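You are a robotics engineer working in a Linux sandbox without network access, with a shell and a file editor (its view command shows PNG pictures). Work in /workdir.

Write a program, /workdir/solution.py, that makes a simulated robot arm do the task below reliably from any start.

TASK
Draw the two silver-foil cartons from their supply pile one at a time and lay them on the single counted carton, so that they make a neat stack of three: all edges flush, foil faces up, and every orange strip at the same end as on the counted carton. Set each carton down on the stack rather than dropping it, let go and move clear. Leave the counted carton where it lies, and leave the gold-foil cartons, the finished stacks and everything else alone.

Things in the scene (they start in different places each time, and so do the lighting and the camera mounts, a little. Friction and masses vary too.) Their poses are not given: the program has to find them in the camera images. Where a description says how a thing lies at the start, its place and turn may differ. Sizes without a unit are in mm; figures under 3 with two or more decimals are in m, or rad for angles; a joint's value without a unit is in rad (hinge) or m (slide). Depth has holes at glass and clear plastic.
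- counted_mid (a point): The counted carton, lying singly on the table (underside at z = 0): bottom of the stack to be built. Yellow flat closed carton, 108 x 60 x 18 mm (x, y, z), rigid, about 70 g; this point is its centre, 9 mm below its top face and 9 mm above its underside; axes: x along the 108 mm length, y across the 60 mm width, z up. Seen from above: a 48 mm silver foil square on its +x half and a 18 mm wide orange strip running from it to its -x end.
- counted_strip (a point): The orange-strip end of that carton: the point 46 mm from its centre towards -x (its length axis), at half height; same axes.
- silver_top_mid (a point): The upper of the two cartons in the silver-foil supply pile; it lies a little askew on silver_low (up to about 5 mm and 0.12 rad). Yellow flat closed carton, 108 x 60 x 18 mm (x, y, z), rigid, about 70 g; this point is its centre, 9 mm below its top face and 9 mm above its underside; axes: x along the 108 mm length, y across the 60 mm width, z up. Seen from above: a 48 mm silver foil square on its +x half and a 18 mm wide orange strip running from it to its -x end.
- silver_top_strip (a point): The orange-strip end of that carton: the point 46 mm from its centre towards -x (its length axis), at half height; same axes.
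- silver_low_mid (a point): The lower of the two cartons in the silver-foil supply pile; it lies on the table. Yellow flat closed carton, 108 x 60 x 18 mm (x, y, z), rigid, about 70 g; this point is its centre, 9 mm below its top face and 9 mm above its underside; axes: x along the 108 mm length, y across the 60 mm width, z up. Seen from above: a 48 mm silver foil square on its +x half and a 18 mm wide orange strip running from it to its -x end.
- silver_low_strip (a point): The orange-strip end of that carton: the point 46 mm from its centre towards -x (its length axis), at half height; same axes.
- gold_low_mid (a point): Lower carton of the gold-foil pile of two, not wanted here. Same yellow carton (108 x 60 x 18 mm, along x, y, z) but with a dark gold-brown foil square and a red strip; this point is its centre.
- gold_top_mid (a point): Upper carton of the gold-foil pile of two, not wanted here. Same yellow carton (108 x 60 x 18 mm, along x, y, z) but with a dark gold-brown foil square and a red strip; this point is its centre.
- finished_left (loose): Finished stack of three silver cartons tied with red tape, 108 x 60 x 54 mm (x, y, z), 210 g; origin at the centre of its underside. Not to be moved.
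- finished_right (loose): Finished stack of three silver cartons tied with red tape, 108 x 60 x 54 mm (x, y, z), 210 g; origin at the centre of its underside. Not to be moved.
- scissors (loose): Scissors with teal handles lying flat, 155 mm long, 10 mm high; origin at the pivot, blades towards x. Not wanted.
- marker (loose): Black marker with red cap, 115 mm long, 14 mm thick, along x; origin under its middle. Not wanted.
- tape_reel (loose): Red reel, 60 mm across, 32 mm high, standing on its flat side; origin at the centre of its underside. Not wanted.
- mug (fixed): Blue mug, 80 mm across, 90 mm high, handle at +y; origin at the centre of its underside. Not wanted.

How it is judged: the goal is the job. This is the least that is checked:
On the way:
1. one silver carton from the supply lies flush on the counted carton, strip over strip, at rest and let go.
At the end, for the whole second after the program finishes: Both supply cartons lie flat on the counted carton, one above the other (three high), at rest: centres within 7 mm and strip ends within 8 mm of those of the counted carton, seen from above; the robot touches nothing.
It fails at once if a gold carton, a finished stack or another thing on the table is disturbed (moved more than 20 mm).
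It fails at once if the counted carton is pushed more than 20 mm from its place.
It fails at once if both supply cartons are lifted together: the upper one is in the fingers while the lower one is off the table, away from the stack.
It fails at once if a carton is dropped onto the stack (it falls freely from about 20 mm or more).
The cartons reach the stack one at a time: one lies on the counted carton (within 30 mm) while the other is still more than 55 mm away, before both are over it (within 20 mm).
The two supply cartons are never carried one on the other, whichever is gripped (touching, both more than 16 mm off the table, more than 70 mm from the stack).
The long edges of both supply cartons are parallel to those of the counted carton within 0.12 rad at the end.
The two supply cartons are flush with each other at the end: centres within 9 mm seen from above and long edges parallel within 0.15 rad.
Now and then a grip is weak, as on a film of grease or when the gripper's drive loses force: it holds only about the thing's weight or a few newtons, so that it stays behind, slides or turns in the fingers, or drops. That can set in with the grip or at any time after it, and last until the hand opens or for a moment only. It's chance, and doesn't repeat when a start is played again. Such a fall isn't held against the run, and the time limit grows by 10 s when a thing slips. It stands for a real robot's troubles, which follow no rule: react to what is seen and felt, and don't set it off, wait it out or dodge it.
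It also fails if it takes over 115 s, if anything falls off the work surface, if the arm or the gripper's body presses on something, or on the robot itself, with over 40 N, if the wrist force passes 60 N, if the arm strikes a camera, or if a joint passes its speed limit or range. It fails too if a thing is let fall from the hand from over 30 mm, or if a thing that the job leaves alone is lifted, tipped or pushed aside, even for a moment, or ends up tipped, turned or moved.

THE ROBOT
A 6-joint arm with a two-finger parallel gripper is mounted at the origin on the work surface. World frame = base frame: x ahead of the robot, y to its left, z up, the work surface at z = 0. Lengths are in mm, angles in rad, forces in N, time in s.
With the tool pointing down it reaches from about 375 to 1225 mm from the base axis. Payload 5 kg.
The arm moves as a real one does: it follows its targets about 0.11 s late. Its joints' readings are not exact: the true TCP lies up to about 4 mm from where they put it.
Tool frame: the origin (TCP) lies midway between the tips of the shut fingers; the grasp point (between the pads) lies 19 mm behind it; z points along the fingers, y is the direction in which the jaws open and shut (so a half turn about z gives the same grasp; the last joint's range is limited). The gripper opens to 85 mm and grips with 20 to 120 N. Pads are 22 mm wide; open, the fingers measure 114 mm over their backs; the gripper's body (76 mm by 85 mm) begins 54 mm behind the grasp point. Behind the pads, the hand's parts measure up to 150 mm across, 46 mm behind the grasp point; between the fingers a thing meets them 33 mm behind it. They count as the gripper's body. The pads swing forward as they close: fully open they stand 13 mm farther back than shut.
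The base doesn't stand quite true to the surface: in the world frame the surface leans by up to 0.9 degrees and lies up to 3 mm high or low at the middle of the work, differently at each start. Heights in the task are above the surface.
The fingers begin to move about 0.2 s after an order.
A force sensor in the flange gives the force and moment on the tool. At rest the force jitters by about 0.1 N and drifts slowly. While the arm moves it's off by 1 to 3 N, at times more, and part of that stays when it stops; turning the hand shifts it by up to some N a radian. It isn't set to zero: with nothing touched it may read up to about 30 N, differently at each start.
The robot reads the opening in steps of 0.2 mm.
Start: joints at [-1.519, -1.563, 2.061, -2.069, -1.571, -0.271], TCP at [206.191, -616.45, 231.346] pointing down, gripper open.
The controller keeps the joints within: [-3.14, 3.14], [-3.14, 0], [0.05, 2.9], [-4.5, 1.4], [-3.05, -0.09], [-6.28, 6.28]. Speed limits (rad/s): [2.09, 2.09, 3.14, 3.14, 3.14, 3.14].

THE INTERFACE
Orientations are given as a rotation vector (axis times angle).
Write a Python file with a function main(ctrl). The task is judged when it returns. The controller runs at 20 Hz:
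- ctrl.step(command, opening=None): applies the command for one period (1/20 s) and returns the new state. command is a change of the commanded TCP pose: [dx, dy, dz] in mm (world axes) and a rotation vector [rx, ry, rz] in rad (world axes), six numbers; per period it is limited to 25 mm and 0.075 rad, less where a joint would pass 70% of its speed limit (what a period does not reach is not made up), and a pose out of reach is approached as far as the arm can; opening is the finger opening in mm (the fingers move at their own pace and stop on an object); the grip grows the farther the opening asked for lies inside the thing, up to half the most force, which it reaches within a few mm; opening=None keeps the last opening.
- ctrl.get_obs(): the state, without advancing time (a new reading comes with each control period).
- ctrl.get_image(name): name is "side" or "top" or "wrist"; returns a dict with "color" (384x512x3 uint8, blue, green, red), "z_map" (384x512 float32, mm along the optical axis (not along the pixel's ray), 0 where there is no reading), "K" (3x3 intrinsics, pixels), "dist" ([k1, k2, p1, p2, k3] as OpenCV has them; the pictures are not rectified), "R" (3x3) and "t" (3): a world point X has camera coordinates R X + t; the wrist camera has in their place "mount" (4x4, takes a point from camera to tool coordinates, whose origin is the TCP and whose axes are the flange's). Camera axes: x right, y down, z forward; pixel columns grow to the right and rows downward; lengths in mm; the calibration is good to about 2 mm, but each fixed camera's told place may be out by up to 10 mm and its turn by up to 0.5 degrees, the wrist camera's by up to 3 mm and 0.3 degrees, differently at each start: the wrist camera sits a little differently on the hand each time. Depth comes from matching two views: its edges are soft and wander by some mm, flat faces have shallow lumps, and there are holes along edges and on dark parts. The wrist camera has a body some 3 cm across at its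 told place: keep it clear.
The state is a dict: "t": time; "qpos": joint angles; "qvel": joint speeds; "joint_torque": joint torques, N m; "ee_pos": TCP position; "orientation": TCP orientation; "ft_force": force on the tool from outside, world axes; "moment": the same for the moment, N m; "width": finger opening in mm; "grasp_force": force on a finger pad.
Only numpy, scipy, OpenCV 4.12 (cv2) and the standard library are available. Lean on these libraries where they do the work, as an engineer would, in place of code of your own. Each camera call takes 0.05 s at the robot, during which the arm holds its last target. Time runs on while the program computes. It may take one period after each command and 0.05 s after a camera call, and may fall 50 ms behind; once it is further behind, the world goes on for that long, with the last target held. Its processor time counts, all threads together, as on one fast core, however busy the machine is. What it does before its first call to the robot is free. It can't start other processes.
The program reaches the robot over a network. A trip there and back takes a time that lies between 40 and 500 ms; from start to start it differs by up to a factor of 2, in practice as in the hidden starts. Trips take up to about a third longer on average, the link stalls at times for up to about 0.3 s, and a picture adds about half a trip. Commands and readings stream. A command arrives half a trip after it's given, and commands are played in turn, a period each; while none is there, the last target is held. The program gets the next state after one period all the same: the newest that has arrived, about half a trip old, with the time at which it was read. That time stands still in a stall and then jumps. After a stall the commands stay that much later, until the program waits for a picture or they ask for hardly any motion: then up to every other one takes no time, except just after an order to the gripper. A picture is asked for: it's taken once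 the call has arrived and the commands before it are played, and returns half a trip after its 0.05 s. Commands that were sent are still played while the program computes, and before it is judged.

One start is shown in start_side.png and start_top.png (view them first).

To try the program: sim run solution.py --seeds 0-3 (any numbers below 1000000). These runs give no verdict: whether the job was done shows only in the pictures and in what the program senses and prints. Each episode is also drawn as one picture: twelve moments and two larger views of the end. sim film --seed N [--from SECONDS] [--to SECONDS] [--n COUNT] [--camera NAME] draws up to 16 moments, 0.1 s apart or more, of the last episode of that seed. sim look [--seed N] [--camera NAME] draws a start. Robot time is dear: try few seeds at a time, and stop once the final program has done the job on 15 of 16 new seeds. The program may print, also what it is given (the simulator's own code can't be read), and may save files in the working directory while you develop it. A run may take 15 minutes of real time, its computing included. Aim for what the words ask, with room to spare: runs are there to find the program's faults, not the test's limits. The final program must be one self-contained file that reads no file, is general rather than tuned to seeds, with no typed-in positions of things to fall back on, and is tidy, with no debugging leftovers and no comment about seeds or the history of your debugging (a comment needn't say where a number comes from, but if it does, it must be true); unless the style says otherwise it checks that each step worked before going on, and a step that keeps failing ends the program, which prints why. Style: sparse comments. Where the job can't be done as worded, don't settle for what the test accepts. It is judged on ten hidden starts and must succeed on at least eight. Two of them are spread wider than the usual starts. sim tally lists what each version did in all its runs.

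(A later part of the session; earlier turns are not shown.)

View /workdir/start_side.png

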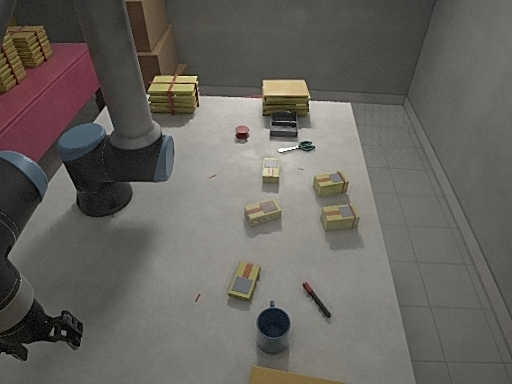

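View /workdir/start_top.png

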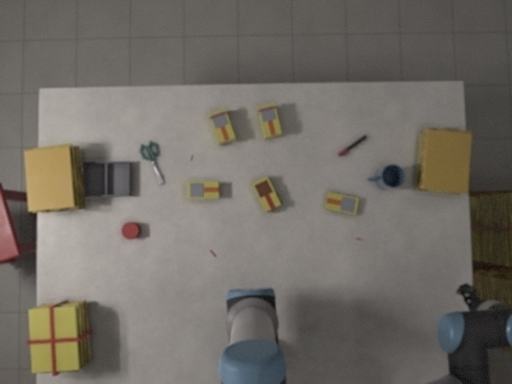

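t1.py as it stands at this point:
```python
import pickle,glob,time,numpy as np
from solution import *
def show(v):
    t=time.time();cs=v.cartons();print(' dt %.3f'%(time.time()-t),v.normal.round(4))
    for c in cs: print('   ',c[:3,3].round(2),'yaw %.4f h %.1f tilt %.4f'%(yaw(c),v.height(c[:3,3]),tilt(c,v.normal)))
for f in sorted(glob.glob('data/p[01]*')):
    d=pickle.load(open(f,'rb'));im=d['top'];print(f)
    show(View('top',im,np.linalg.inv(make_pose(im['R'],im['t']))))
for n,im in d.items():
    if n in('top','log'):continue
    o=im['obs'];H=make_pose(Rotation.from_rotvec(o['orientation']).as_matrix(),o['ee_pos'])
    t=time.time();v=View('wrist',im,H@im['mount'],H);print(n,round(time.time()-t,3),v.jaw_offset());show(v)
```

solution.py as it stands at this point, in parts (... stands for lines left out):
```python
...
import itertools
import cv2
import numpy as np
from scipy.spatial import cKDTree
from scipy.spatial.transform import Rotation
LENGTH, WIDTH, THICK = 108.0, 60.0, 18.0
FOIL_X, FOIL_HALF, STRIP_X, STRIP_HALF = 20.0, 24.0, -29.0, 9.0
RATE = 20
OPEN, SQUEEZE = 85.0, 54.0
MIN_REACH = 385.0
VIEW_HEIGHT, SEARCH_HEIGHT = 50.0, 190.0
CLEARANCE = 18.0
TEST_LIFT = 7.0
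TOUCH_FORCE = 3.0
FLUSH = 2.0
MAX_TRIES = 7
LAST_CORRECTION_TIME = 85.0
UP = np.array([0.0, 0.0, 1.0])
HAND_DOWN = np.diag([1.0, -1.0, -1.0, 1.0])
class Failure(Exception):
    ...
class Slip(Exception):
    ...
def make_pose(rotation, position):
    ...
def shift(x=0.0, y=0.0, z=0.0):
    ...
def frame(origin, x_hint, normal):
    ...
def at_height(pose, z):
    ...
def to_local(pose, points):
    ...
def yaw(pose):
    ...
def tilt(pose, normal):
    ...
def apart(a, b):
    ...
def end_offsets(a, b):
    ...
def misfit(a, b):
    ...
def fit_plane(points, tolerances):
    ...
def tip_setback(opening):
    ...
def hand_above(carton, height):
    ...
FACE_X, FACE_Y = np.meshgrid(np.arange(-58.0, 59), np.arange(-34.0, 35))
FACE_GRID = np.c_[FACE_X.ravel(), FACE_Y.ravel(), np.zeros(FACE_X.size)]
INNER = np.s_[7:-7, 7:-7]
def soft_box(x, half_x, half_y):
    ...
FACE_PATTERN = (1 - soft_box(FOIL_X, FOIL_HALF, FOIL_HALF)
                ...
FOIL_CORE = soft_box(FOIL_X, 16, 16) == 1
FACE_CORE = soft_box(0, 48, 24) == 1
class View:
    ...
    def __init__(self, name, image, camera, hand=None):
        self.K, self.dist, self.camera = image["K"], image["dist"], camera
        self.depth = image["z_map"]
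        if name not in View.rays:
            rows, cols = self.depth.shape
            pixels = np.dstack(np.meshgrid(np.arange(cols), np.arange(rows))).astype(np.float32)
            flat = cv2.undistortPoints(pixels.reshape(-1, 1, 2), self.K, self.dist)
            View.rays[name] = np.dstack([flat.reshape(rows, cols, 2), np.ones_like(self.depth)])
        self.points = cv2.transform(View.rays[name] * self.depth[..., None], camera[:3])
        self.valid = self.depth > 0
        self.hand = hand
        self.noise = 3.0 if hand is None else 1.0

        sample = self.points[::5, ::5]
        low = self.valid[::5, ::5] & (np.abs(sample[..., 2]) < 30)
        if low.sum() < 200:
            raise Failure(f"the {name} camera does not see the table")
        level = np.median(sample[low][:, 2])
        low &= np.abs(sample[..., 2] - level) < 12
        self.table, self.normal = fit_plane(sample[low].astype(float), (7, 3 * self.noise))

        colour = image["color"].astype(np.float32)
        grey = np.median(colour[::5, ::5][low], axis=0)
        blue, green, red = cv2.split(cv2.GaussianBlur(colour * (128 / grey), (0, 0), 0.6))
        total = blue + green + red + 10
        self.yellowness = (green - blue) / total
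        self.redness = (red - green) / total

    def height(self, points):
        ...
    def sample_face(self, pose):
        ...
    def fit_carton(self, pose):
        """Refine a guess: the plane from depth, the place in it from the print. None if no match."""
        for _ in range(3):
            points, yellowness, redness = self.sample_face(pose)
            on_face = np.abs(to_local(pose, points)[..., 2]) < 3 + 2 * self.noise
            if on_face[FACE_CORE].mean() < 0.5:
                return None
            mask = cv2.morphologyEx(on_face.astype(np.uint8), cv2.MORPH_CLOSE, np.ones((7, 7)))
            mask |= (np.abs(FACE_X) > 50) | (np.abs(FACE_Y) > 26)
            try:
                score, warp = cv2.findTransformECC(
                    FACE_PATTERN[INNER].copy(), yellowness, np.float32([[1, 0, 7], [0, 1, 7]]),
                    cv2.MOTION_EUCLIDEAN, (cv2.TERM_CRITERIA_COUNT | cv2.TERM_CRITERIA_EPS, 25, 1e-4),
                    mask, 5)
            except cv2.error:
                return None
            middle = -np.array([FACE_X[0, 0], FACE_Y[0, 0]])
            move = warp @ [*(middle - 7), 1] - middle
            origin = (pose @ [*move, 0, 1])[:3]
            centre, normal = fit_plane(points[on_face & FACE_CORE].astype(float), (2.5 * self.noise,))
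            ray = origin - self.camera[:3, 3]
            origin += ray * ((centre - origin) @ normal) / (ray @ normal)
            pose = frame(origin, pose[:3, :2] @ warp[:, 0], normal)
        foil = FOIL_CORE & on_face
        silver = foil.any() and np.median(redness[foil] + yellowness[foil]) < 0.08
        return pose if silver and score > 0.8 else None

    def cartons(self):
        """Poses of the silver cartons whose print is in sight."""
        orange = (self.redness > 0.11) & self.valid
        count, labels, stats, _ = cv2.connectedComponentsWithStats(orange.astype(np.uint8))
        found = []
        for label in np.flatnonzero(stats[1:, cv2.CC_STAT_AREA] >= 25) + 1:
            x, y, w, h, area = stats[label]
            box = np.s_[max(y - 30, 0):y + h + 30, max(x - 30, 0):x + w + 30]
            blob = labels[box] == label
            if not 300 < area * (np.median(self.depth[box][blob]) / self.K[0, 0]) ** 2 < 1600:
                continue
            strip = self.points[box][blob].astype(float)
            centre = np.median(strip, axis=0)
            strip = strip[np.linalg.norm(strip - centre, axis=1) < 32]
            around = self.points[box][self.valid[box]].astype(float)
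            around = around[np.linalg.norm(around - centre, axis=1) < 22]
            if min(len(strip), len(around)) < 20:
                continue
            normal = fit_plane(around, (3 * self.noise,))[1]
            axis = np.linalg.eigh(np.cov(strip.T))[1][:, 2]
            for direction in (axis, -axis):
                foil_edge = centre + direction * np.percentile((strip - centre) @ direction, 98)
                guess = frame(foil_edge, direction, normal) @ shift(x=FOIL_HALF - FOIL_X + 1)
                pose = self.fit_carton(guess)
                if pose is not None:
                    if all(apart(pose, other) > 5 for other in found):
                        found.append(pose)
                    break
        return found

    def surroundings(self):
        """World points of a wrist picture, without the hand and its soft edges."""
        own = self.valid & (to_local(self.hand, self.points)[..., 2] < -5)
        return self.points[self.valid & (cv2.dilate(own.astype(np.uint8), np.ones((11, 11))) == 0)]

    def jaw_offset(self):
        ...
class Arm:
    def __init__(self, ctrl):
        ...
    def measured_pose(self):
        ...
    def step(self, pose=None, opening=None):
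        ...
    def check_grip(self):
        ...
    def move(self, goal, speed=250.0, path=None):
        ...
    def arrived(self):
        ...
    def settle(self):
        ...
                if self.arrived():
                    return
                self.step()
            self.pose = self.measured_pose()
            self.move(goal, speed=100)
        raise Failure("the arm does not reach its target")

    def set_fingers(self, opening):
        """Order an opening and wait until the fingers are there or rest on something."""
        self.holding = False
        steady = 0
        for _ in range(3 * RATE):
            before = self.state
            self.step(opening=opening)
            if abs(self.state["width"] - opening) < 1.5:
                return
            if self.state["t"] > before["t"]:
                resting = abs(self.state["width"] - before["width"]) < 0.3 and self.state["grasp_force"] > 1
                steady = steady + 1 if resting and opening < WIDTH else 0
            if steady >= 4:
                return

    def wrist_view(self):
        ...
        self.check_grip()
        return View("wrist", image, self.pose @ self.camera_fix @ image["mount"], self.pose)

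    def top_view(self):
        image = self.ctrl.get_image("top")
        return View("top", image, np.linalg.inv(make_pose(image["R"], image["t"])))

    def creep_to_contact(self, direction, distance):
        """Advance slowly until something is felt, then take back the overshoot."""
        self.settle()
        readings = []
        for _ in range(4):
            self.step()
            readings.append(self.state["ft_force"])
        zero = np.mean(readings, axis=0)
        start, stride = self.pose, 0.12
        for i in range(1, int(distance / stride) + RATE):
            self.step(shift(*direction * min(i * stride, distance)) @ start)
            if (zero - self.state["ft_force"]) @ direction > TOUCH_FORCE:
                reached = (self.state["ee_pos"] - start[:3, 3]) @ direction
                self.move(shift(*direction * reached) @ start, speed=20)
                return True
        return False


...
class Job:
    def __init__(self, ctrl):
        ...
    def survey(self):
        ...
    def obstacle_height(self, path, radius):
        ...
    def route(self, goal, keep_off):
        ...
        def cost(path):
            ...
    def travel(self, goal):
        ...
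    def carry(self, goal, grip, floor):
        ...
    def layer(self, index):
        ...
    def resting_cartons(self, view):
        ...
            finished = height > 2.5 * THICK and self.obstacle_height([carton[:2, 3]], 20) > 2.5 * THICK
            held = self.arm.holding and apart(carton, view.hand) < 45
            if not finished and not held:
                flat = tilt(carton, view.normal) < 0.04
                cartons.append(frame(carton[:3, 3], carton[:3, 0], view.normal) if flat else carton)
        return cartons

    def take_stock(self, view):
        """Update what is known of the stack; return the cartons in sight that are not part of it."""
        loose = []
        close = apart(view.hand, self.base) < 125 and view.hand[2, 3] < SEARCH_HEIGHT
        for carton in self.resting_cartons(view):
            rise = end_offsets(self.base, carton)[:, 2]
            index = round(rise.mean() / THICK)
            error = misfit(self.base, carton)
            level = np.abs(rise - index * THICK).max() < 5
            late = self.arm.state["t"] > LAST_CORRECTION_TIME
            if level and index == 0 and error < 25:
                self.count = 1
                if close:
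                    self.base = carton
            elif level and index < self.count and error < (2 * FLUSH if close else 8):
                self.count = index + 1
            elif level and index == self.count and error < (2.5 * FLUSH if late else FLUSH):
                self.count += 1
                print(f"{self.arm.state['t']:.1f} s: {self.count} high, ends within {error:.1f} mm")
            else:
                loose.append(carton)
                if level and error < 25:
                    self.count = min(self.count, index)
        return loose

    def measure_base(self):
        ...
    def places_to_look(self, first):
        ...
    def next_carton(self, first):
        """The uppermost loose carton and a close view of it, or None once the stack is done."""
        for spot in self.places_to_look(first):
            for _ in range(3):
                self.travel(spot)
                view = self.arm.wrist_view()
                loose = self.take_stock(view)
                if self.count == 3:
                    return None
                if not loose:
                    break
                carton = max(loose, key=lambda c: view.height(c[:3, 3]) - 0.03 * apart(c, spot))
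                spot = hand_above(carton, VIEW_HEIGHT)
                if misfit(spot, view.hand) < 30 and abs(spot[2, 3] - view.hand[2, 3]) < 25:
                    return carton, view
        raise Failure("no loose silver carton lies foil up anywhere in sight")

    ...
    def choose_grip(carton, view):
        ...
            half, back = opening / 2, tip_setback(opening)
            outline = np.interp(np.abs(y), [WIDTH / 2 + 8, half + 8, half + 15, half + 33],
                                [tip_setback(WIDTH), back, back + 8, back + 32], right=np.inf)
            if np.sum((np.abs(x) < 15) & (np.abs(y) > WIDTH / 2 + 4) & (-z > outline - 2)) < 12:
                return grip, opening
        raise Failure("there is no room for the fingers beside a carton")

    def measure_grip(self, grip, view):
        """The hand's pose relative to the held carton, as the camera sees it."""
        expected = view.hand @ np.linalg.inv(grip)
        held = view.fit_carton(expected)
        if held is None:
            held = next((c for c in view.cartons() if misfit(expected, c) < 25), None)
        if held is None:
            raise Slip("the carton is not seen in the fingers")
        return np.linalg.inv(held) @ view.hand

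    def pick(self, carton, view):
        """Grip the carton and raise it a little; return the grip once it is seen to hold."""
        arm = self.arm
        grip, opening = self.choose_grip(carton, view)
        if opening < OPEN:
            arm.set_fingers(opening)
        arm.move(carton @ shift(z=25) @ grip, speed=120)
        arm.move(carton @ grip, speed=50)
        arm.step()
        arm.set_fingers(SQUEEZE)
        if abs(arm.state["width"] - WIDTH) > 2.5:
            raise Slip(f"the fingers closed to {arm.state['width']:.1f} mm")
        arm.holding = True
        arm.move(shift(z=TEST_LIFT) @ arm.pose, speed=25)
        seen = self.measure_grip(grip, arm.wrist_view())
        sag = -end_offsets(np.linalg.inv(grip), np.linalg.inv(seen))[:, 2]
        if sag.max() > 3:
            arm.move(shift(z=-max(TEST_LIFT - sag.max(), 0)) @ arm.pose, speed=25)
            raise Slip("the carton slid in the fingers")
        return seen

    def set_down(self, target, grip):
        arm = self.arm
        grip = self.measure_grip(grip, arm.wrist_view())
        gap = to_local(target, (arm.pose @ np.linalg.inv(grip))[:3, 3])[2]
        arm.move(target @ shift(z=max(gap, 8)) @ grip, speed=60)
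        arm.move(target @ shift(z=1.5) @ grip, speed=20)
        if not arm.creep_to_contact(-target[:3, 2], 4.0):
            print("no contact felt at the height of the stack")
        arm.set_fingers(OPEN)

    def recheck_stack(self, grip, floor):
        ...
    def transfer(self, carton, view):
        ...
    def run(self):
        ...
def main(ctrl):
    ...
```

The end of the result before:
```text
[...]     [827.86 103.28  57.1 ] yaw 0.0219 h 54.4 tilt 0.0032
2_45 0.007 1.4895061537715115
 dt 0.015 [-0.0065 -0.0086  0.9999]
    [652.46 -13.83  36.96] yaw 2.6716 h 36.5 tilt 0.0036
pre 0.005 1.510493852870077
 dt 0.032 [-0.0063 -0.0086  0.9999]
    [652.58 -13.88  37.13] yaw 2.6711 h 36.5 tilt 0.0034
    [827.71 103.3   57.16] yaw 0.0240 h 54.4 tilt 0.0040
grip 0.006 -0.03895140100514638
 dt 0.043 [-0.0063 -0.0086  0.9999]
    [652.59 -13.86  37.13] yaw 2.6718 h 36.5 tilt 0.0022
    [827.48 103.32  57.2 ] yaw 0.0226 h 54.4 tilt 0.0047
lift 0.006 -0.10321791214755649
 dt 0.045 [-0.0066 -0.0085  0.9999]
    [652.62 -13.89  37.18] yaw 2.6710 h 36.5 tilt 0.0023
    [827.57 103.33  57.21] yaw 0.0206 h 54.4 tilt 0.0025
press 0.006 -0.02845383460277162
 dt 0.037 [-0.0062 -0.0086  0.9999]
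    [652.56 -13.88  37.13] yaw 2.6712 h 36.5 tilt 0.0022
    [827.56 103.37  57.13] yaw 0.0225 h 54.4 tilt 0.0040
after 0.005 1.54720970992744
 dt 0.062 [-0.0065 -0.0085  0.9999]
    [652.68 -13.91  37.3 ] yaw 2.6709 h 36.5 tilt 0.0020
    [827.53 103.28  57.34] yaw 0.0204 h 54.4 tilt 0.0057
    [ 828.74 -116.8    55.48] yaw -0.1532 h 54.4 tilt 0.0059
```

```bash
cd /workdir; cat > probe2.py <<'E'
import pickle,time
def main(ctrl):
    pickle.dump({'top':ctrl.get_image('top')},open('data/p0_%d.pkl'%(time.time()*1e6%1e11),'wb'))
E
sim run probe2.py --seeds 3-12 | grep -c ran
cat > t2.py <<'E'
import pickle,glob,time,numpy as np
src=open('solution.py').read().replace("        return pose if silver and","        LOG.append((pose[:2,3].round(),round(float(self.height(pose[:3,3]))),round(score,2),round(float(np.median(redness[foil] + yellowness[foil])),2),round(float(np.median(redness[soft_box(-29,20,4)==1])),2),round(float(np.median(redness[soft_box(-29,20,24)-soft_box(-29,20,14)==1])),2)))\n        return pose if silver and")
LOG=[];exec(src)
ims=[]
for f in sorted(glob.glob('data/p[01]*')):
    d=pickle.load(open(f,'rb'));im=d['top'];LOG.clear()
    v=View('top',im,np.linalg.inv(make_pose(im['R'],im['t'])));cs=v.cartons()
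    print(f,sorted(round(v.height(c[:3,3])) for c in cs))
    for l in LOG: print('    ',l)
    c=im['color'].copy(); c[v.redness>0.11]=(255,0,0); ims.append(cv2.resize(c[70:270,120:400],None,fx=1.5,fy=1.5,interpolation=0))
cv2.imwrite('o.png',np.vstack([np.hstack(ims[i:i+4]) for i in (0,4,8)]))
E
python3 t2.py
```

View /workdir/o.png

```text
10
data/p0_21781279.pkl [18, 35, 54]
     (array([786., 120.]), 54, 0.8, -0.01, 0.13, 0.02)
     (array([758., -64.]), 52, 0.79, -0.01, 0.14, 0.02)
     (array([437.,  97.]), 18, 0.81, -0.02, 0.14, 0.02)
     (array([ 422., -189.]), 35, 0.82, -0.03, 0.14, 0.02)
     (array([ 409., -964.]), -276, 0.58, 0.2, 0.12, 0.04)
data/p0_21781682.pkl [15, 38, 53, 55]
     (array([824., -71.]), 53, 0.83, -0.03, 0.14, 0.01)
     (array([789.,  69.]), 55, 0.84, -0.03, 0.14, 0.01)
     (array([ 578., -258.]), 15, 0.83, -0.04, 0.14, 0.01)
     (array([548., -50.]), 38, 0.85, -0.04, 0.12, 0.01)
data/p0_22184752040.pkl [19, 35, 52]
     (array([815.,  72.]), 53, 0.8, -0.02, 0.14, 0.02)
     (array([779., -92.]), 52, 0.8, -0.02, 0.13, 0.02)
     (array([628., 238.]), 35, 0.83, -0.03, 0.14, 0.02)
     (array([ 483., -251.]), 19, 0.82, -0.03, 0.14, 0.02)
     (array([ 413., -975.]), -288, 0.44, 0.19, 0.12, 0.05)
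     (array([ 415., -972.]), -382, 0.53, 0.18, 0.11, 0.04)
data/p0_22184814430.pkl [17, 38, 53, 56]
     (array([835.,  78.]), 56, 0.85, -0.03, 0.14, 0.01)
     (array([765., -61.]), 53, 0.83, -0.03, 0.14, 0.01)
     (array([543., -37.]), 17, 0.82, -0.04, 0.13, 0.01)
     (array([445., 177.]), 35, 0.66, 0.17, 0.18, 0.01)
     (array([ 466., -189.]), 38, 0.82, -0.04, 0.1, 0.01)
data/p0_22184835484.pkl [18, 35, 51]
     (array([808.,  86.]), 51, 0.82, -0.02, 0.13, 0.01)
     (array([ 804., -111.]), 52, 0.8, -0.02, 0.12, 0.01)
     (array([574.,  69.]), 35, 0.83, -0.03, 0.13, 0.01)
     (array([491., 202.]), 18, 0.81, -0.03, 0.13, 0.01)
     (array([ 506., -235.]), 37, 0.68, 0.16, 0.19, 0.01)
data/p0_22184848867.pkl [54]
     (array([780.,  51.]), 54, 0.85, -0.01, 0.12, 0.01)
     (array([624.,  10.]), 32, 0.74, 0.13, 0.16, 0.02)
     (array([109., 638.]), 121, 0.71, 0.17, 0.12, 0.01)
     (array([ 97., 555.]), 23, 0.66, 0.1, 0.17, 0.07)
data/p0_22188245540.pkl [19, 35, 55, 56]
     (array([820., -77.]), 56, 0.82, -0.02, 0.14, 0.02)
     (array([786.,  89.]), 55, 0.85, -0.02, 0.14, 0.02)
     (array([ 596., -269.]), 19, 0.83, -0.03, 0.14, 0.02)
     (array([519., -19.]), 35, 0.84, -0.03, 0.13, 0.02)
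     (array([488., 294.]), 37, 0.67, 0.16, 0.19, 0.02)
data/p0_22188403962.pkl [17, 36, 54]
     (array([ 778., -122.]), 54, 0.8, -0.03, 0.14, 0.01)
     (array([764.,  51.]), 54, 0.78, -0.03, 0.07, 0.02)
     (array([523., 176.]), 17, 0.81, -0.04, 0.14, 0.01)
     (array([ 493., -190.]), 36, 0.84, -0.04, 0.13, 0.01)
data/p0_22188425666.pkl [18, 36, 53, 54]
     (array([820., 100.]), 53, 0.82, -0.03, 0.11, 0.01)
     (array([813., -74.]), 54, 0.82, -0.03, 0.14, 0.01)
     (array([632., 107.]), 36, 0.83, -0.04, 0.14, 0.01)
     (array([ 535., -338.]), 18, 0.82, -0.04, 0.11, 0.01)
data/p0_22188474888.pkl [50, 50]
     (array([789., 105.]), 50, 0.83, -0.02, 0.13, 0.01)
     (array([779., -80.]), 50, 0.83, -0.02, 0.13, 0.01)
     (array([488., 238.]), 37, 0.75, 0.12, 0.16, 0.01)
data/p0_22191177838.pkl [18, 36, 53, 54]
     (array([785.,  86.]), 53, 0.83, -0.02, 0.13, 0.01)
     (array([ 751., -118.]), 54, 0.82, -0.02, 0.13, 0.01)
     (array([ 470., -266.]), 36, 0.84, -0.04, 0.14, 0.02)
     (array([457., 144.]), 18, 0.8, -0.04, 0.14, 0.01)
data/p0_22191424050.pkl [18, 37, 54, 56]
     (array([833., 121.]), 56, 0.82, -0.01, 0.14, 0.02)
     (array([ 775., -103.]), 54, 0.84, -0.01, 0.15, 0.02)
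     (array([544.,  61.]), 37, 0.83, -0.03, 0.13, 0.02)
     (array([ 525., -206.]), 18, 0.81, -0.03, 0.15, 0.02)
data/p1_21887685.pkl [19, 36, 55, 56]
     (array([831., 110.]), 56, 0.82, -0.01, 0.14, 0.01)
     (array([ 834., -110.]), 55, 0.8, -0.01, 0.14, 0.01)
     (array([658.,  -9.]), 36, 0.85, -0.03, 0.14, 0.01)
     (array([519., 282.]), 19, 0.82, -0.02, 0.14, 0.02)
     (array([ 431., -963.]), -244, 0.67, 0.19, 0.09, 0.05)
```

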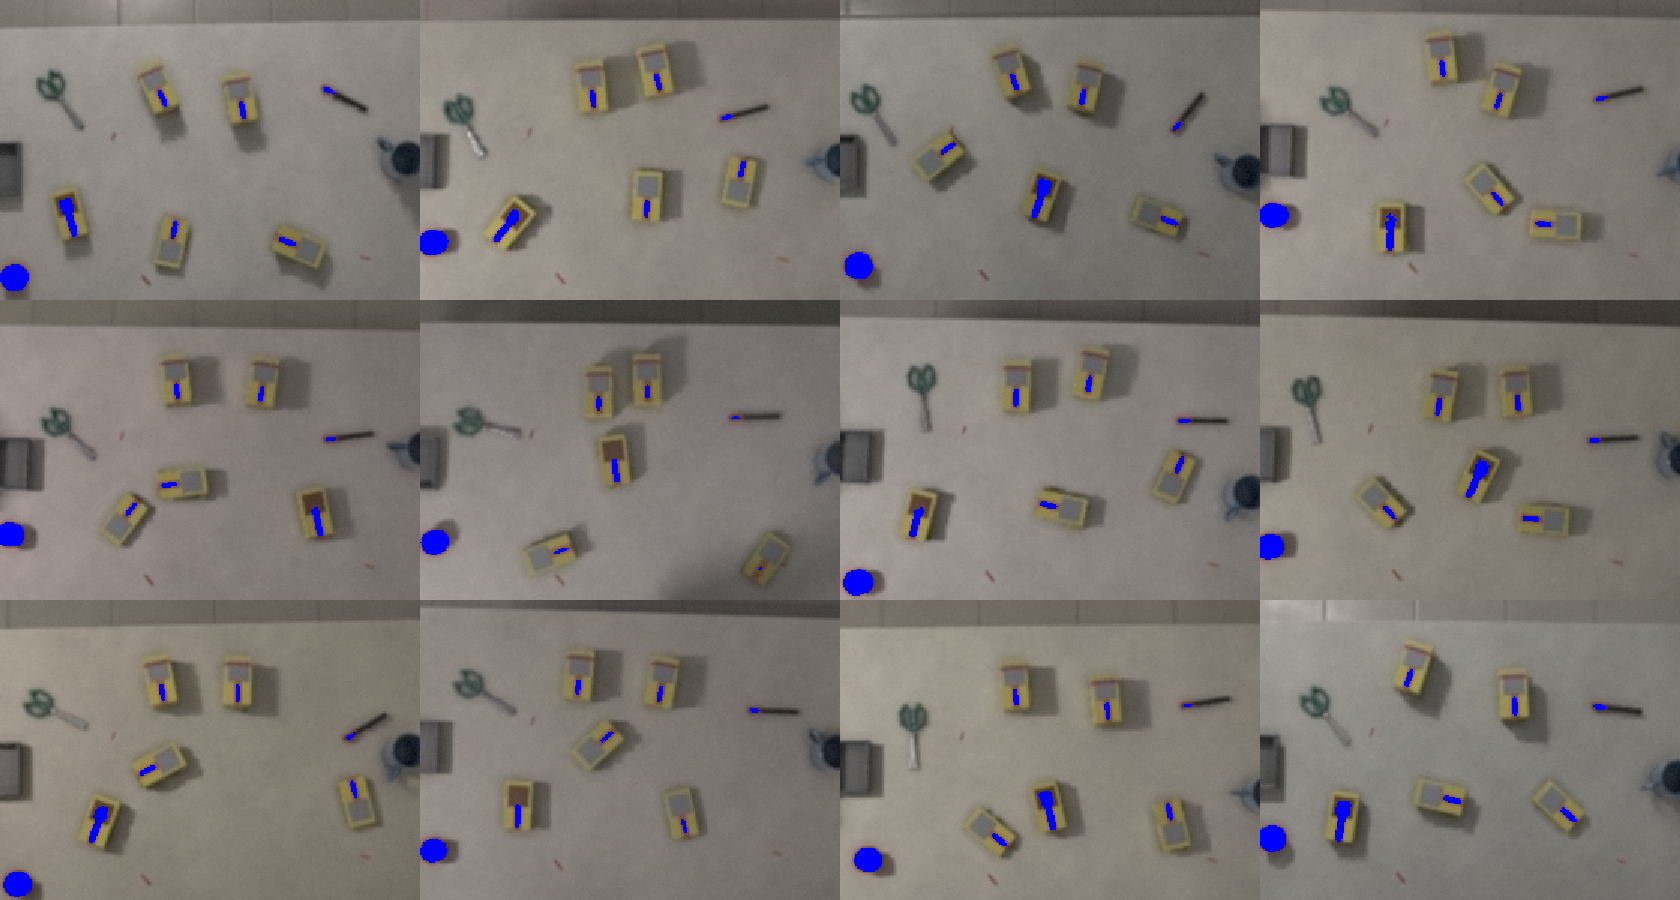

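```bash
cd /workdir; python3 - <<'E'
s=open('solution.py').read()
a=s.index('    def cartons(self):'); b=s.index('    def surroundings')
s=s[:a]+'''    def strips(self):
        """Orange patches of about a strip's size: their points, and the points around their middle."""
        for threshold in (0.08, 0.055, 0.12):
            orange = (self.redness > threshold) & self.valid & (np.abs(self.points[..., 2] - 60) < 75)
            _, labels, stats, _ = cv2.connectedComponentsWithStats(orange.astype(np.uint8))
            for label in np.flatnonzero(stats[1:, cv2.CC_STAT_AREA] >= 25) + 1:
                x, y, w, h, area = stats[label]
                box = np.s_[max(y - 30, 0):y + h + 30, max(x - 30, 0):x + w + 30]
                blob = labels[box] == label
                if not 300 < area * (np.median(self.depth[box][blob]) / self.K[0, 0]) ** 2 < 1600:
                    continue
                centre = np.median(self.points[box][blob], axis=0)
                distance = np.linalg.norm(self.points[box] - centre, axis=2)
                strip, around = self.points[box][blob & (distance < 32)], self.points[box][distance < 22]
                if min(len(strip), len(around)) >= 20:
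                    yield strip.astype(float), around.astype(float)

    def cartons(self):
        """Poses of the silver cartons whose print is in sight."""
        found = []
        for strip, around in self.strips():
            centre = strip.mean(0)
            if any(np.linalg.norm(to_local(c, centre) - [STRIP_X, 0, 0]) < 14 for c in found):
                continue
            normal = fit_plane(around, (3 * self.noise,))[1]
            axis = np.linalg.eigh(np.cov(strip.T))[1][:, 2]
            for direction in (axis, -axis):
                foil_edge = centre + direction * np.percentile((strip - centre) @ direction, 98)
                pose = self.fit_carton(frame(foil_edge, direction, normal) @ shift(x=FOIL_HALF - FOIL_X + 1))
                if pose is not None:
                    if all(np.linalg.norm(pose[:3, 3] - c[:3, 3]) > 10 for c in found):
                        found.append(pose)
                    break
        return found

'''+s[b:]
s=s.replace("self.noise = 3.0 if hand is None else 1.0","self.noise, self.min_score = (3.0, 0.68) if hand is None else (1.0, 0.8)")
s=s.replace("score > 0.8 else","score > self.min_score else").replace("yellowness[foil]) < 0.08","yellowness[foil]) < 0.045")
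open('solution.py','w').write(s)
E
python3 t2.py | grep -v '^ '; python3 t2.py | sed -n '/22184848867/,/22188245540/p;/22188474888/,/22191177838/p'; python3 t1.py | grep dt | tr '\n' ' '
cat > wrap.py <<'E'

import pickle,time
INJECT=None
class Rec:
    def __init__(s,c): s.c=c; s.log=[]; s.ims=[]; s.job=None
    def get_obs(s): return s.c.get_obs()
    def get_image(s,n):
        im=s.c.get_image(n); s.ims.append((n,im,s.c.get_obs())); return im
    def step(s,cmd,opening=None):
        if INJECT and s.job: opening=INJECT(s.job,opening)
        o=s.c.step(cmd,opening); s.log.append((np.array(cmd),opening,o)); return o
def _trace(cls,name,fmt):
    f=getattr(cls,name)
    def g(self,*a,**k):
        r=f(self,*a,**k); arm=getattr(self,'arm',self); print('   [%.1f] %s %s'%(arm.state['t'],name,fmt(self,r,a))); return r
    setattr(cls,name,g)
_trace(Job,'measure_grip',lambda s,r,a:(np.linalg.inv(r)[:3,3].round(2),Rotation.from_matrix((r@HAND_DOWN)[:3,:3]).as_rotvec().round(4)))
_trace(Job,'take_stock',lambda s,r,a:(s.count,[(c[:3,3].round(1).tolist(),round(float(tilt(c,UP)),2),round(float(misfit(s.base,c)),1)) for c in r]))
_trace(Arm,'creep_to_contact',lambda s,r,a:(r,s.pose[2,3].round(2)))
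_trace(Arm,'set_fingers',lambda s,r,a:(a,s.state['width'],round(s.state['grasp_force'],1),s.pose[2,3].round(2)))
def main(ctrl):
    r=Rec(ctrl)
    try:
        r.job=Job(r); r.job.run(); print('done')
    except Failure as e: print('stopped',e)
    finally:
        fn='data/r_%d.pkl'%(time.time()*1e3%1e8); print(fn)
        pickle.dump((r.log,r.ims),open(fn,'wb'))
E
cat solution.py wrap.py > dev.py; sim run dev.py --seeds 0-1
```

```text
data/p0_21781279.pkl [18, 35, 52, 54]
data/p0_21781682.pkl [15, 38, 53, 55]
data/p0_22184752040.pkl [19, 35, 52, 53]
data/p0_22184814430.pkl [17, 38, 53, 56]
data/p0_22184835484.pkl [18, 35, 51, 52]
data/p0_22184848867.pkl [18, 36, 54, 54]
data/p0_22188245540.pkl [19, 35, 55, 56]
data/p0_22188403962.pkl [17, 36, 54, 54]
data/p0_22188425666.pkl [18, 37, 54, 54]
data/p0_22188474888.pkl [17, 35, 50, 50]
data/p0_22191177838.pkl [18, 36, 53, 54]
data/p0_22191424050.pkl [18, 37, 54, 56]
data/p1_21887685.pkl [19, 36, 55, 56]
data/p0_22184848867.pkl [18, 36, 54, 54]
     (array([809., -56.]), 54, 0.86, -0.01, 0.12, 0.01)
     (array([780.,  50.]), 54, 0.84, -0.01, 0.12, 0.01)
     (array([415., 156.]), 36, 0.85, -0.02, 0.12, 0.01)
     (array([ 412., -331.]), 18, 0.84, -0.02, 0.1, 0.01)
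     (array([622.,  15.]), 33, 0.73, 0.13, 0.16, 0.02)
     (array([158., 639.]), 120, 0.37, 0.16, 0.13, 0.01)
     (array([109., 638.]), 121, 0.71, 0.17, 0.12, 0.01)
     (array([ 97., 555.]), 25, 0.69, 0.1, 0.17, 0.07)
data/p0_22188245540.pkl [19, 35, 55, 56]
data/p0_22188474888.pkl [17, 35, 50, 50]
     (array([789., 105.]), 50, 0.82, -0.02, 0.13, 0.01)
     (array([778., -81.]), 50, 0.82, -0.02, 0.11, 0.01)
     (array([633.,  60.]), 35, 0.83, -0.03, 0.12, 0.01)
     (array([488., 234.]), 37, 0.72, 0.13, 0.15, 0.01)
     (array([ 484., -132.]), 17, 0.83, -0.03, 0.12, 0.01)
     (array([126., 646.]), 122, 0.68, 0.23, 0.14, 0.01)
     (array([105., 563.]), 24, 0.72, 0.07, 0.14, 0.07)
     (array([125., 646.]), 122, 0.68, 0.23, 0.14, 0.01)
     (array([105., 658.]), 122, 0.65, 0.24, 0.15, 0.01)
     (array([488., 238.]), 37, 0.76, 0.12, 0.15, 0.01)
     (array([104., 571.]), 115, 0.32, 0.2, 0.16, 0.04)
     (array([104., 564.]), 26, 0.74, 0.07, 0.13, 0.06)
data/p0_22191177838.pkl [18, 36, 53, 54]
 dt 0.149 [ 0.0134 -0.006   0.9999]  dt 0.297 [ 0.0023 -0.0097  1.    ]  dt 0.136 [ 0.001  -0.0118  0.9999]  dt 0.098 [-1.210e-02  7.000e-04  9.999e-01]  dt 0.103 [0.0106 0.0019 0.9999]  dt 0.158 [0.0085 0.0035 1.    ]  dt 0.123 [-0.0105 -0.0095  0.9999]  dt 0.119 [0.0057 0.0011 1.    ]  dt 0.131 [0.008  0.0051 1.    ]  dt 0.248 [ 0.0103 -0.0102  0.9999]  dt 0.111 [-9.0e-04  5.2e-03  1.0e+00]  dt 0.095 [-0.0128  0.0016  0.9999]  dt 0.171 [-0.0056 -0.0105  0.9999]  dt 0.028 [-0.0037 -0.0082  1.    ]  dt 0.041 [-0.0037 -0.0096  0.9999]  dt 0.019 [-0.0036 -0.0094  0.9999]  dt 0.069 [-0.0064 -0.0085  0.9999]  dt 0.040 [-0.0065 -0.0086  0.9999]  dt 0.028 [-0.0065 -0.0086  0.9999]  dt 0.029 [-0.0063 -0.0086  0.9999]  dt 0.033 [-0.0063 -0.0086  0.9999]  dt 0.050 [-0.0066 -0.0085  0.9999]  dt 0.038 [-0.0062 -0.0086  0.9999]  dt 0.069 [-0.0065 -0.0085  0.9999] seed 0: ran (44.77 s, 0.35 s of it while the program computed)
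  peaks (forces smoothed over 0.04 s; joint_speed as a share of its limit): {'wrist_N': 19.48, 'joint_speed': 0.59}
  printed:
       [10.7] take_stock (1, [([542.4, -56.6, 40.7], 0.01, 263.7)])
       [12.8] set_fingers ((54.0,), 58.386, 63.8, np.float64(23.44))
       [13.9] measure_grip (array([  0.15,  -0.18, -16.46]), array([-0.0004,  0.0029,  0.0003]))
       [18.5] measure_grip (array([  0.11,  -0.09, -16.46]), array([-0.0005,  0.0037,  0.0003]))
       [21.5] creep_to_contact (True, np.float64(22.44))
       [22.3] set_fingers ((85.0,), 85.02600000000001, 0.0, np.float64(22.44))
    23.8 s: 2 high, ends within 0.5 mm
       [23.8] take_stock (2, [])
       [28.2] take_stock (2, [([545.3, -58.6, 22.7], 0.01, 267.4)])
       [30.5] set_fingers ((54.0,), 58.386, 63.3, np.float64(5.43))
       [31.6] measure_grip (array([  0.2 ,  -0.18, -16.37]), array([-0.0008,  0.0038, -0.001 ]))
       [36.8] measure_grip (array([  0.16,  -0.12, -16.37]), array([-0.001 ,  0.0036, -0.002 ]))
       [39.7] creep_to_contact (True, np.float64(40.59))
       [40.5] set_fingers ((85.0,), 85.02600000000001, 0.0, np.float64(40.59))
    42.0 s: 3 high, ends within 0.5 mm
       [42.0] take_stock (3, [])
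    done
    data/r_22270362.pkl
seed 1: ran (36.08 s, 0.2 s of it while the program computed)
  peaks (forces smoothed over 0.04 s; joint_speed as a share of its limit): {'wrist_N': 23.33, 'joint_speed': 0.62}
  printed:
       [8.7] take_stock (1, [([430.8, -208.2, 40.5], 0.01, 348.1)])
       [10.7] set_fingers ((54.0,), 58.386, 62.4, np.float64(23.23))
       [11.8] measure_grip (array([  0.07,  -0.2 , -16.14]), array([0.0004, 0.0037, 0.002 ]))
       [14.5] measure_grip (array([ -0.05,   0.15, -16.14]), array([ 0.0005,  0.0039, -0.0043]))
       [17.5] creep_to_contact (True, np.float64(23.3))
       [18.2] set_fingers ((85.0,), 84.804, 0.0, np.float64(23.3))
    19.7 s: 2 high, ends within 0.4 mm
       [19.7] take_stock (2, [])
       [22.1] take_stock (2, [([432.8, -207.5, 22.5], 0.01, 347.6)])
       [24.2] set_fingers ((54.0,), 58.386, 62.0, np.float64(5.18))
       [25.3] measure_grip (array([ -0.09,  -0.17, -16.  ]), array([-0.0002,  0.0048,  0.0025]))
       [28.3] measure_grip (array([ -0.16,   0.09, -16.01]), array([-0.0004,  0.0045, -0.0025]))
       [31.2] creep_to_contact (True, np.float64(41.43))
       [32.0] set_fingers ((85.0,), 84.804, 0.0, np.float64(41.43))
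    33.4 s: 3 high, ends within 0.5 mm
       [33.4] take_stock (3, [])
    done
    data/r_22263205.pkl
seed 0 drawn, picture: /workdir/pics/film_15_0.png
seed 1 drawn, picture: /workdir/pics/film_15_1.png
2 run
```

View /workdir/pics/film_15_0.png

```bash
cd /workdir; cat > t3.py <<'E'
import pickle,sys,numpy as np
log,ims=pickle.load(open(sys.argv[1],'rb'))
a,b=float(sys.argv[2]),float(sys.argv[3]); st=int(sys.argv[4]) if len(sys.argv)>4 else 1
z=np.cumsum([l[0][2] for l in log])+231.345
for (c,op,o),zz in list(zip(log,z))[::st]:
    if a<o['t']<b: print('%.2f cmd %.2f'%(o['t'],zz),o['ee_pos'].round(2),o['ft_force'].round(1),op,round(o['width'],1),round(o['grasp_force'],1))
E
python3 t3.py data/r_22270362.pkl 19.6 22.4; python3 t3.py data/r_22270362.pkl 11.5 13.5
```

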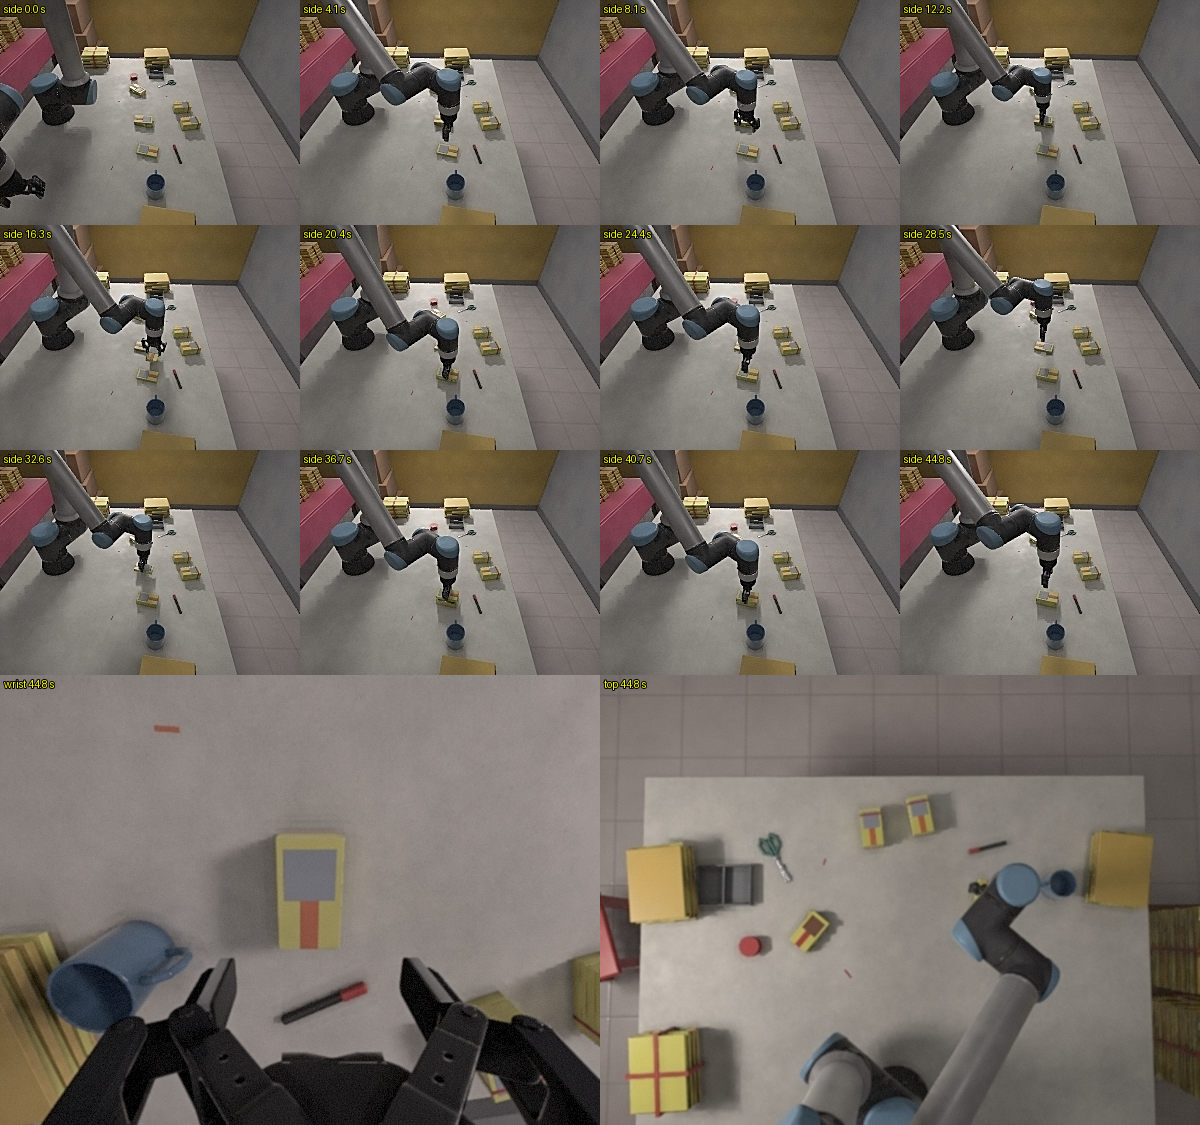

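```text
19.62 cmd 24.13 [ 576.14 -264.47   30.  ] [ 10.    3.7 -21. ] None 58.4 64.1
19.67 cmd 24.13 [ 576.13 -264.47   28.65] [  9.3   3.8 -21.2] None 58.4 64.1
19.72 cmd 24.13 [ 576.12 -264.46   27.43] [  9.2   3.1 -20.9] None 58.4 64.1
19.77 cmd 24.13 [ 576.12 -264.46   26.37] [  9.6   3.2 -21.1] None 58.4 64.1
19.82 cmd 24.13 [ 576.11 -264.45   25.49] [  9.2   2.9 -21. ] None 58.4 64.1
19.87 cmd 24.13 [ 576.11 -264.45   24.84] [  9.3   2.8 -21.6] None 58.4 64.1
19.92 cmd 24.13 [ 576.11 -264.45   24.41] [  9.6   3.1 -21.2] None 58.4 64.1
19.98 cmd 24.13 [ 576.11 -264.45   24.17] [  9.4   3.1 -21.1] None 58.4 64.1
20.02 cmd 24.13 [ 576.12 -264.46   24.11] [  9.5   3.5 -21.1] None 58.4 64.1
20.06 cmd 24.13 [ 576.13 -264.46   24.08] [  9.7   3.3 -20.9] None 58.4 64.1
20.09 cmd 24.13 [ 576.14 -264.47   24.08] [  9.5   3.5 -20.9] None 58.4 64.1
20.17 cmd 24.13 [ 576.14 -264.47   24.08] [  9.5   3.5 -20.9] None 58.4 64.1
20.22 cmd 24.01 [ 576.15 -264.47   24.08] [  9.5   3.5 -20.9] None 58.4 64.1
20.25 cmd 23.89 [ 576.14 -264.47   24.08] [  9.5   3.6 -20.9] None 58.4 64.1
20.31 cmd 23.77 [ 576.15 -264.48   24.08] [  9.4   3.7 -20.9] None 58.4 64.1
20.36 cmd 23.65 [ 576.15 -264.47   24.08] [  9.5   3.7 -20.9] None 58.4 64.1
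20.42 cmd 23.53 [ 576.15 -264.48   24.08] [  9.5   3.5 -20.9] None 58.4 64.1
20.47 cmd 23.41 [ 576.15 -264.47   24.08] [  9.5   3.4 -21. ] None 58.4 64.1
20.52 cmd 23.29 [ 576.14 -264.48   24.08] [  9.5   3.5 -20.9] None 58.4 64.1
20.56 cmd 23.17 [ 576.15 -264.47   24.08] [  9.6   3.5 -20.9] None 58.4 64.1
20.62 cmd 23.05 [ 576.15 -264.48   24.05] [  9.7   3.5 -21.1] None 58.4 64.1
20.66 cmd 22.93 [ 576.15 -264.48   23.98] [  9.7   3.5 -21.2] None 58.4 64.1
20.71 cmd 22.81 [ 576.15 -264.48   23.88] [  9.7   3.7 -21.3] None 58.4 64.1
20.76 cmd 22.69 [ 576.15 -264.48   23.77] [  9.7   3.5 -21. ] None 58.4 64.1
20.82 cmd 22.57 [ 576.15 -264.48   23.63] [  9.5   3.5 -20.9] None 58.4 64.1
20.87 cmd 22.45 [ 576.15 -264.47   23.51] [  9.5   3.5 -20.9] None 58.4 64.1
20.92 cmd 22.33 [ 576.15 -264.48   23.39] [  9.2   3.5 -21.2] None 58.4 64.1
20.97 cmd 22.21 [ 576.15 -264.48   23.27] [  9.5   3.4 -21.2] None 58.4 64.1
21.01 cmd 22.09 [ 576.15 -264.47   23.17] [  9.3   3.6 -21. ] None 58.4 64.1
21.05 cmd 21.97 [ 576.15 -264.48   23.07] [  9.3   3.4 -20.9] None 58.4 64.1
21.12 cmd 21.85 [ 576.15 -264.47   22.91] [  9.4   3.6 -21.1] None 58.4 64.1
21.17 cmd 21.73 [ 576.14 -264.48   22.79] [  9.5   3.5 -20.8] None 58.4 64.1
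21.21 cmd 21.61 [ 576.15 -264.48   22.69] [  9.4   3.4 -20.7] None 58.4 64.1
21.24 cmd 21.49 [ 576.15 -264.48   22.62] [  9.5   3.5 -20.2] None 58.4 64.2
21.29 cmd 21.37 [ 576.17 -264.49   22.51] [  9.6   3.9 -19.9] None 58.4 64.2
21.35 cmd 21.25 [ 576.22 -264.54   22.44] [  8.5   4.1 -16.1] None 58.4 64.6
21.40 cmd 21.84 [ 576.3  -264.6    22.42] [  8.3   4.6 -14.1] None 58.4 64.9
21.47 cmd 22.44 [ 576.4  -264.68   22.39] [  7.6   4.8 -11.8] None 58.4 65.2
21.51 cmd 22.44 [ 576.46 -264.74   22.37] [  7.3   5.3 -10.2] 85.0 58.4 65.4
21.56 cmd 22.44 [ 576.54 -264.8    22.35] [ 7.1  5.4 -8.4] 85.0 58.4 65.6
21.61 cmd 22.44 [ 576.62 -264.86   22.33] [ 6.8  5.6 -6.5] 85.0 58.4 65.8
21.67 cmd 22.44 [ 576.7  -264.93   22.3 ] [ 6.6  5.9 -4.4] 85.0 58.4 66.1
21.72 cmd 22.44 [ 576.78 -264.99   22.29] [ 6.3  6.  -2.2] 85.0 58.4 66.3
21.73 cmd 22.44 [ 576.81 -265.01   22.28] [ 6.1  6.2 -1.7] 85.0 58.4 66.4
21.78 cmd 22.44 [ 576.87 -265.07   22.29] [ 6.6  6.1 -2.4] 85.0 58.4 66.3
21.83 cmd 22.44 [ 576.84 -265.03   22.39] [ 11.2   3.1 -15. ] 85.0 58.4 64.8
21.88 cmd 22.44 [ 576.61 -264.86   22.44] [  9.9   2.9 -19. ] 85.0 58.4 64.4
21.96 cmd 22.44 [ 576.33 -264.63   22.49] [  9.9   3.6 -19.9] 85.0 58.4 64.3
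22.01 cmd 22.44 [ 576.27 -264.58   22.5 ] [  9.7   3.5 -19.9] 85.0 58.4 64.3
22.07 cmd 22.44 [ 576.21 -264.53   22.46] [  9.6   3.5 -20.1] 85.0 63.0 0.0
22.11 cmd 22.44 [ 576.19 -264.52   22.45] [  9.5   3.5 -20.6] 85.0 68.8 0.0
22.15 cmd 22.44 [ 576.19 -264.51   22.45] [  9.2   3.6 -20.6] 85.0 74.6 0.0
22.22 cmd 22.44 [ 576.19 -264.51   22.45] [  9.5   3.4 -20.4] 85.0 83.2 0.0
22.27 cmd 22.44 [ 576.19 -264.51   22.45] [  9.5   3.6 -20.4] 85.0 85.0 0.0
22.31 cmd 23.60 [ 576.19 -264.51   22.45] [  9.4   3.5 -20.6] None 85.0 0.0
22.36 cmd 27.00 [ 576.19 -264.51   22.44] [  9.4   3.6 -20.4] None 85.0 0.0
11.51 cmd 34.16 [543.43 -55.47  56.61] [  0.7  10.1 -22.1] None 85.5 0.0
11.56 cmd 30.75 [542.76 -55.98  52.61] [  0.    9.9 -21.3] None 85.5 0.0
11.60 cmd 27.76 [542.44 -56.24  50.57] [  0.   10.  -20.8] None 85.5 0.0
11.64 cmd 25.43 [542.3  -56.42  49.25] [  0.1   9.7 -20. ] None 85.5 0.0
11.69 cmd 23.95 [542.31 -56.55  48.1 ] [  0.5   9.6 -19.8] None 85.5 0.0
11.75 cmd 23.44 [542.4  -56.62  46.41] [  0.8   9.3 -19.9] None 85.5 0.0
11.78 cmd 23.44 [542.43 -56.63  45.43] [  0.7   9.8 -19.8] None 85.5 0.0
11.82 cmd 23.44 [542.47 -56.62  42.99] [  0.3   9.8 -20. ] 54.0 85.5 0.0
11.90 cmd 23.44 [542.44 -56.55  38.33] [  1.5   9.6 -20.4] 54.0 85.5 0.0
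11.95 cmd 23.44 [542.42 -56.5   34.98] [  1.8   9.6 -20.9] 54.0 85.5 0.0
12.00 cmd 23.44 [542.38 -56.45  31.69] [  0.8   9.4 -21.2] 54.0 85.5 0.0
12.04 cmd 23.44 [542.35 -56.43  29.24] [  0.3   9.9 -21. ] 54.0 85.5 0.0
12.08 cmd 23.44 [542.3  -56.41  27.12] [  0.8  10.2 -20.6] 54.0 85.5 0.0
12.15 cmd 23.44 [542.24 -56.36  24.77] [  1.3   9.9 -21.1] 54.0 85.5 0.0
12.20 cmd 23.44 [542.22 -56.35  23.91] [  0.7  10.  -20.8] 54.0 85.5 0.0
12.24 cmd 23.44 [542.24 -56.36  23.61] [  0.5  10.3 -20.8] 54.0 85.5 0.0
12.30 cmd 23.44 [542.29 -56.37  23.46] [  0.2  10.5 -20.7] 54.0 85.5 0.0
12.35 cmd 23.44 [542.31 -56.38  23.43] [  0.4  10.4 -20.5] 54.0 85.5 0.0
12.40 cmd 23.44 [542.34 -56.39  23.44] [  0.2  10.4 -20.3] 54.0 81.0 0.0
12.45 cmd 23.44 [542.34 -56.39  23.44] [  0.2  10.3 -20.4] 54.0 74.4 0.0
12.48 cmd 23.44 [542.34 -56.39  23.44] [  0.3  10.4 -20.4] 54.0 69.7 0.0
12.53 cmd 23.44 [542.35 -56.39  23.44] [  0.3  10.5 -20.5] 54.0 62.6 0.0
12.59 cmd 23.44 [542.91 -56.63  23.92] [ -1.3  11.6 -11.5] 54.0 58.4 63.9
12.65 cmd 23.44 [542.89 -56.62  23.9 ] [  0.   10.9 -11.2] 54.0 58.4 63.8
12.69 cmd 23.44 [542.89 -56.62  23.9 ] [ -0.1  10.9 -11.4] 54.0 58.4 63.8
12.75 cmd 23.44 [542.89 -56.62  23.9 ] [ -0.1  10.9 -11.3] 54.0 58.4 63.8
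12.80 cmd 23.44 [542.89 -56.62  23.9 ] [  0.   11.  -11.3] 54.0 58.4 63.8
12.85 cmd 23.91 [542.89 -56.62  23.9 ] [ -0.1  10.9 -11.3] None 58.4 63.8
12.89 cmd 25.19 [542.89 -56.62  23.9 ] [ -0.   10.9 -11.3] None 58.4 63.8
12.95 cmd 26.94 [542.89 -56.62  23.9 ] [ -0.1  10.9 -11.4] None 58.4 63.8
13.00 cmd 28.69 [542.88 -56.62  23.9 ] [  0.1  10.9 -11.4] None 58.4 63.8
13.04 cmd 29.97 [542.89 -56.62  23.9 ] [  0.   11.  -11.2] None 58.4 63.8
13.08 cmd 30.44 [542.89 -56.62  23.9 ] [  0.   10.9 -11.3] None 58.4 63.8
13.13 cmd 30.44 [542.89 -56.62  23.9 ] [ -0.1  11.  -11.2] None 58.4 63.8
13.18 cmd 30.44 [542.89 -56.62  23.9 ] [  0.   11.  -11.4] None 58.4 63.8
13.22 cmd 30.44 [542.88 -56.61  23.94] [  1.7  10.  -16.3] None 58.4 63.3
13.30 cmd 30.44 [542.44 -56.44  24.26] [  0.6   9.8 -22.2] None 58.4 64.1
13.35 cmd 30.44 [542.27 -56.36  25.2 ] [  0.5  10.  -21.4] None 58.4 64.1
```

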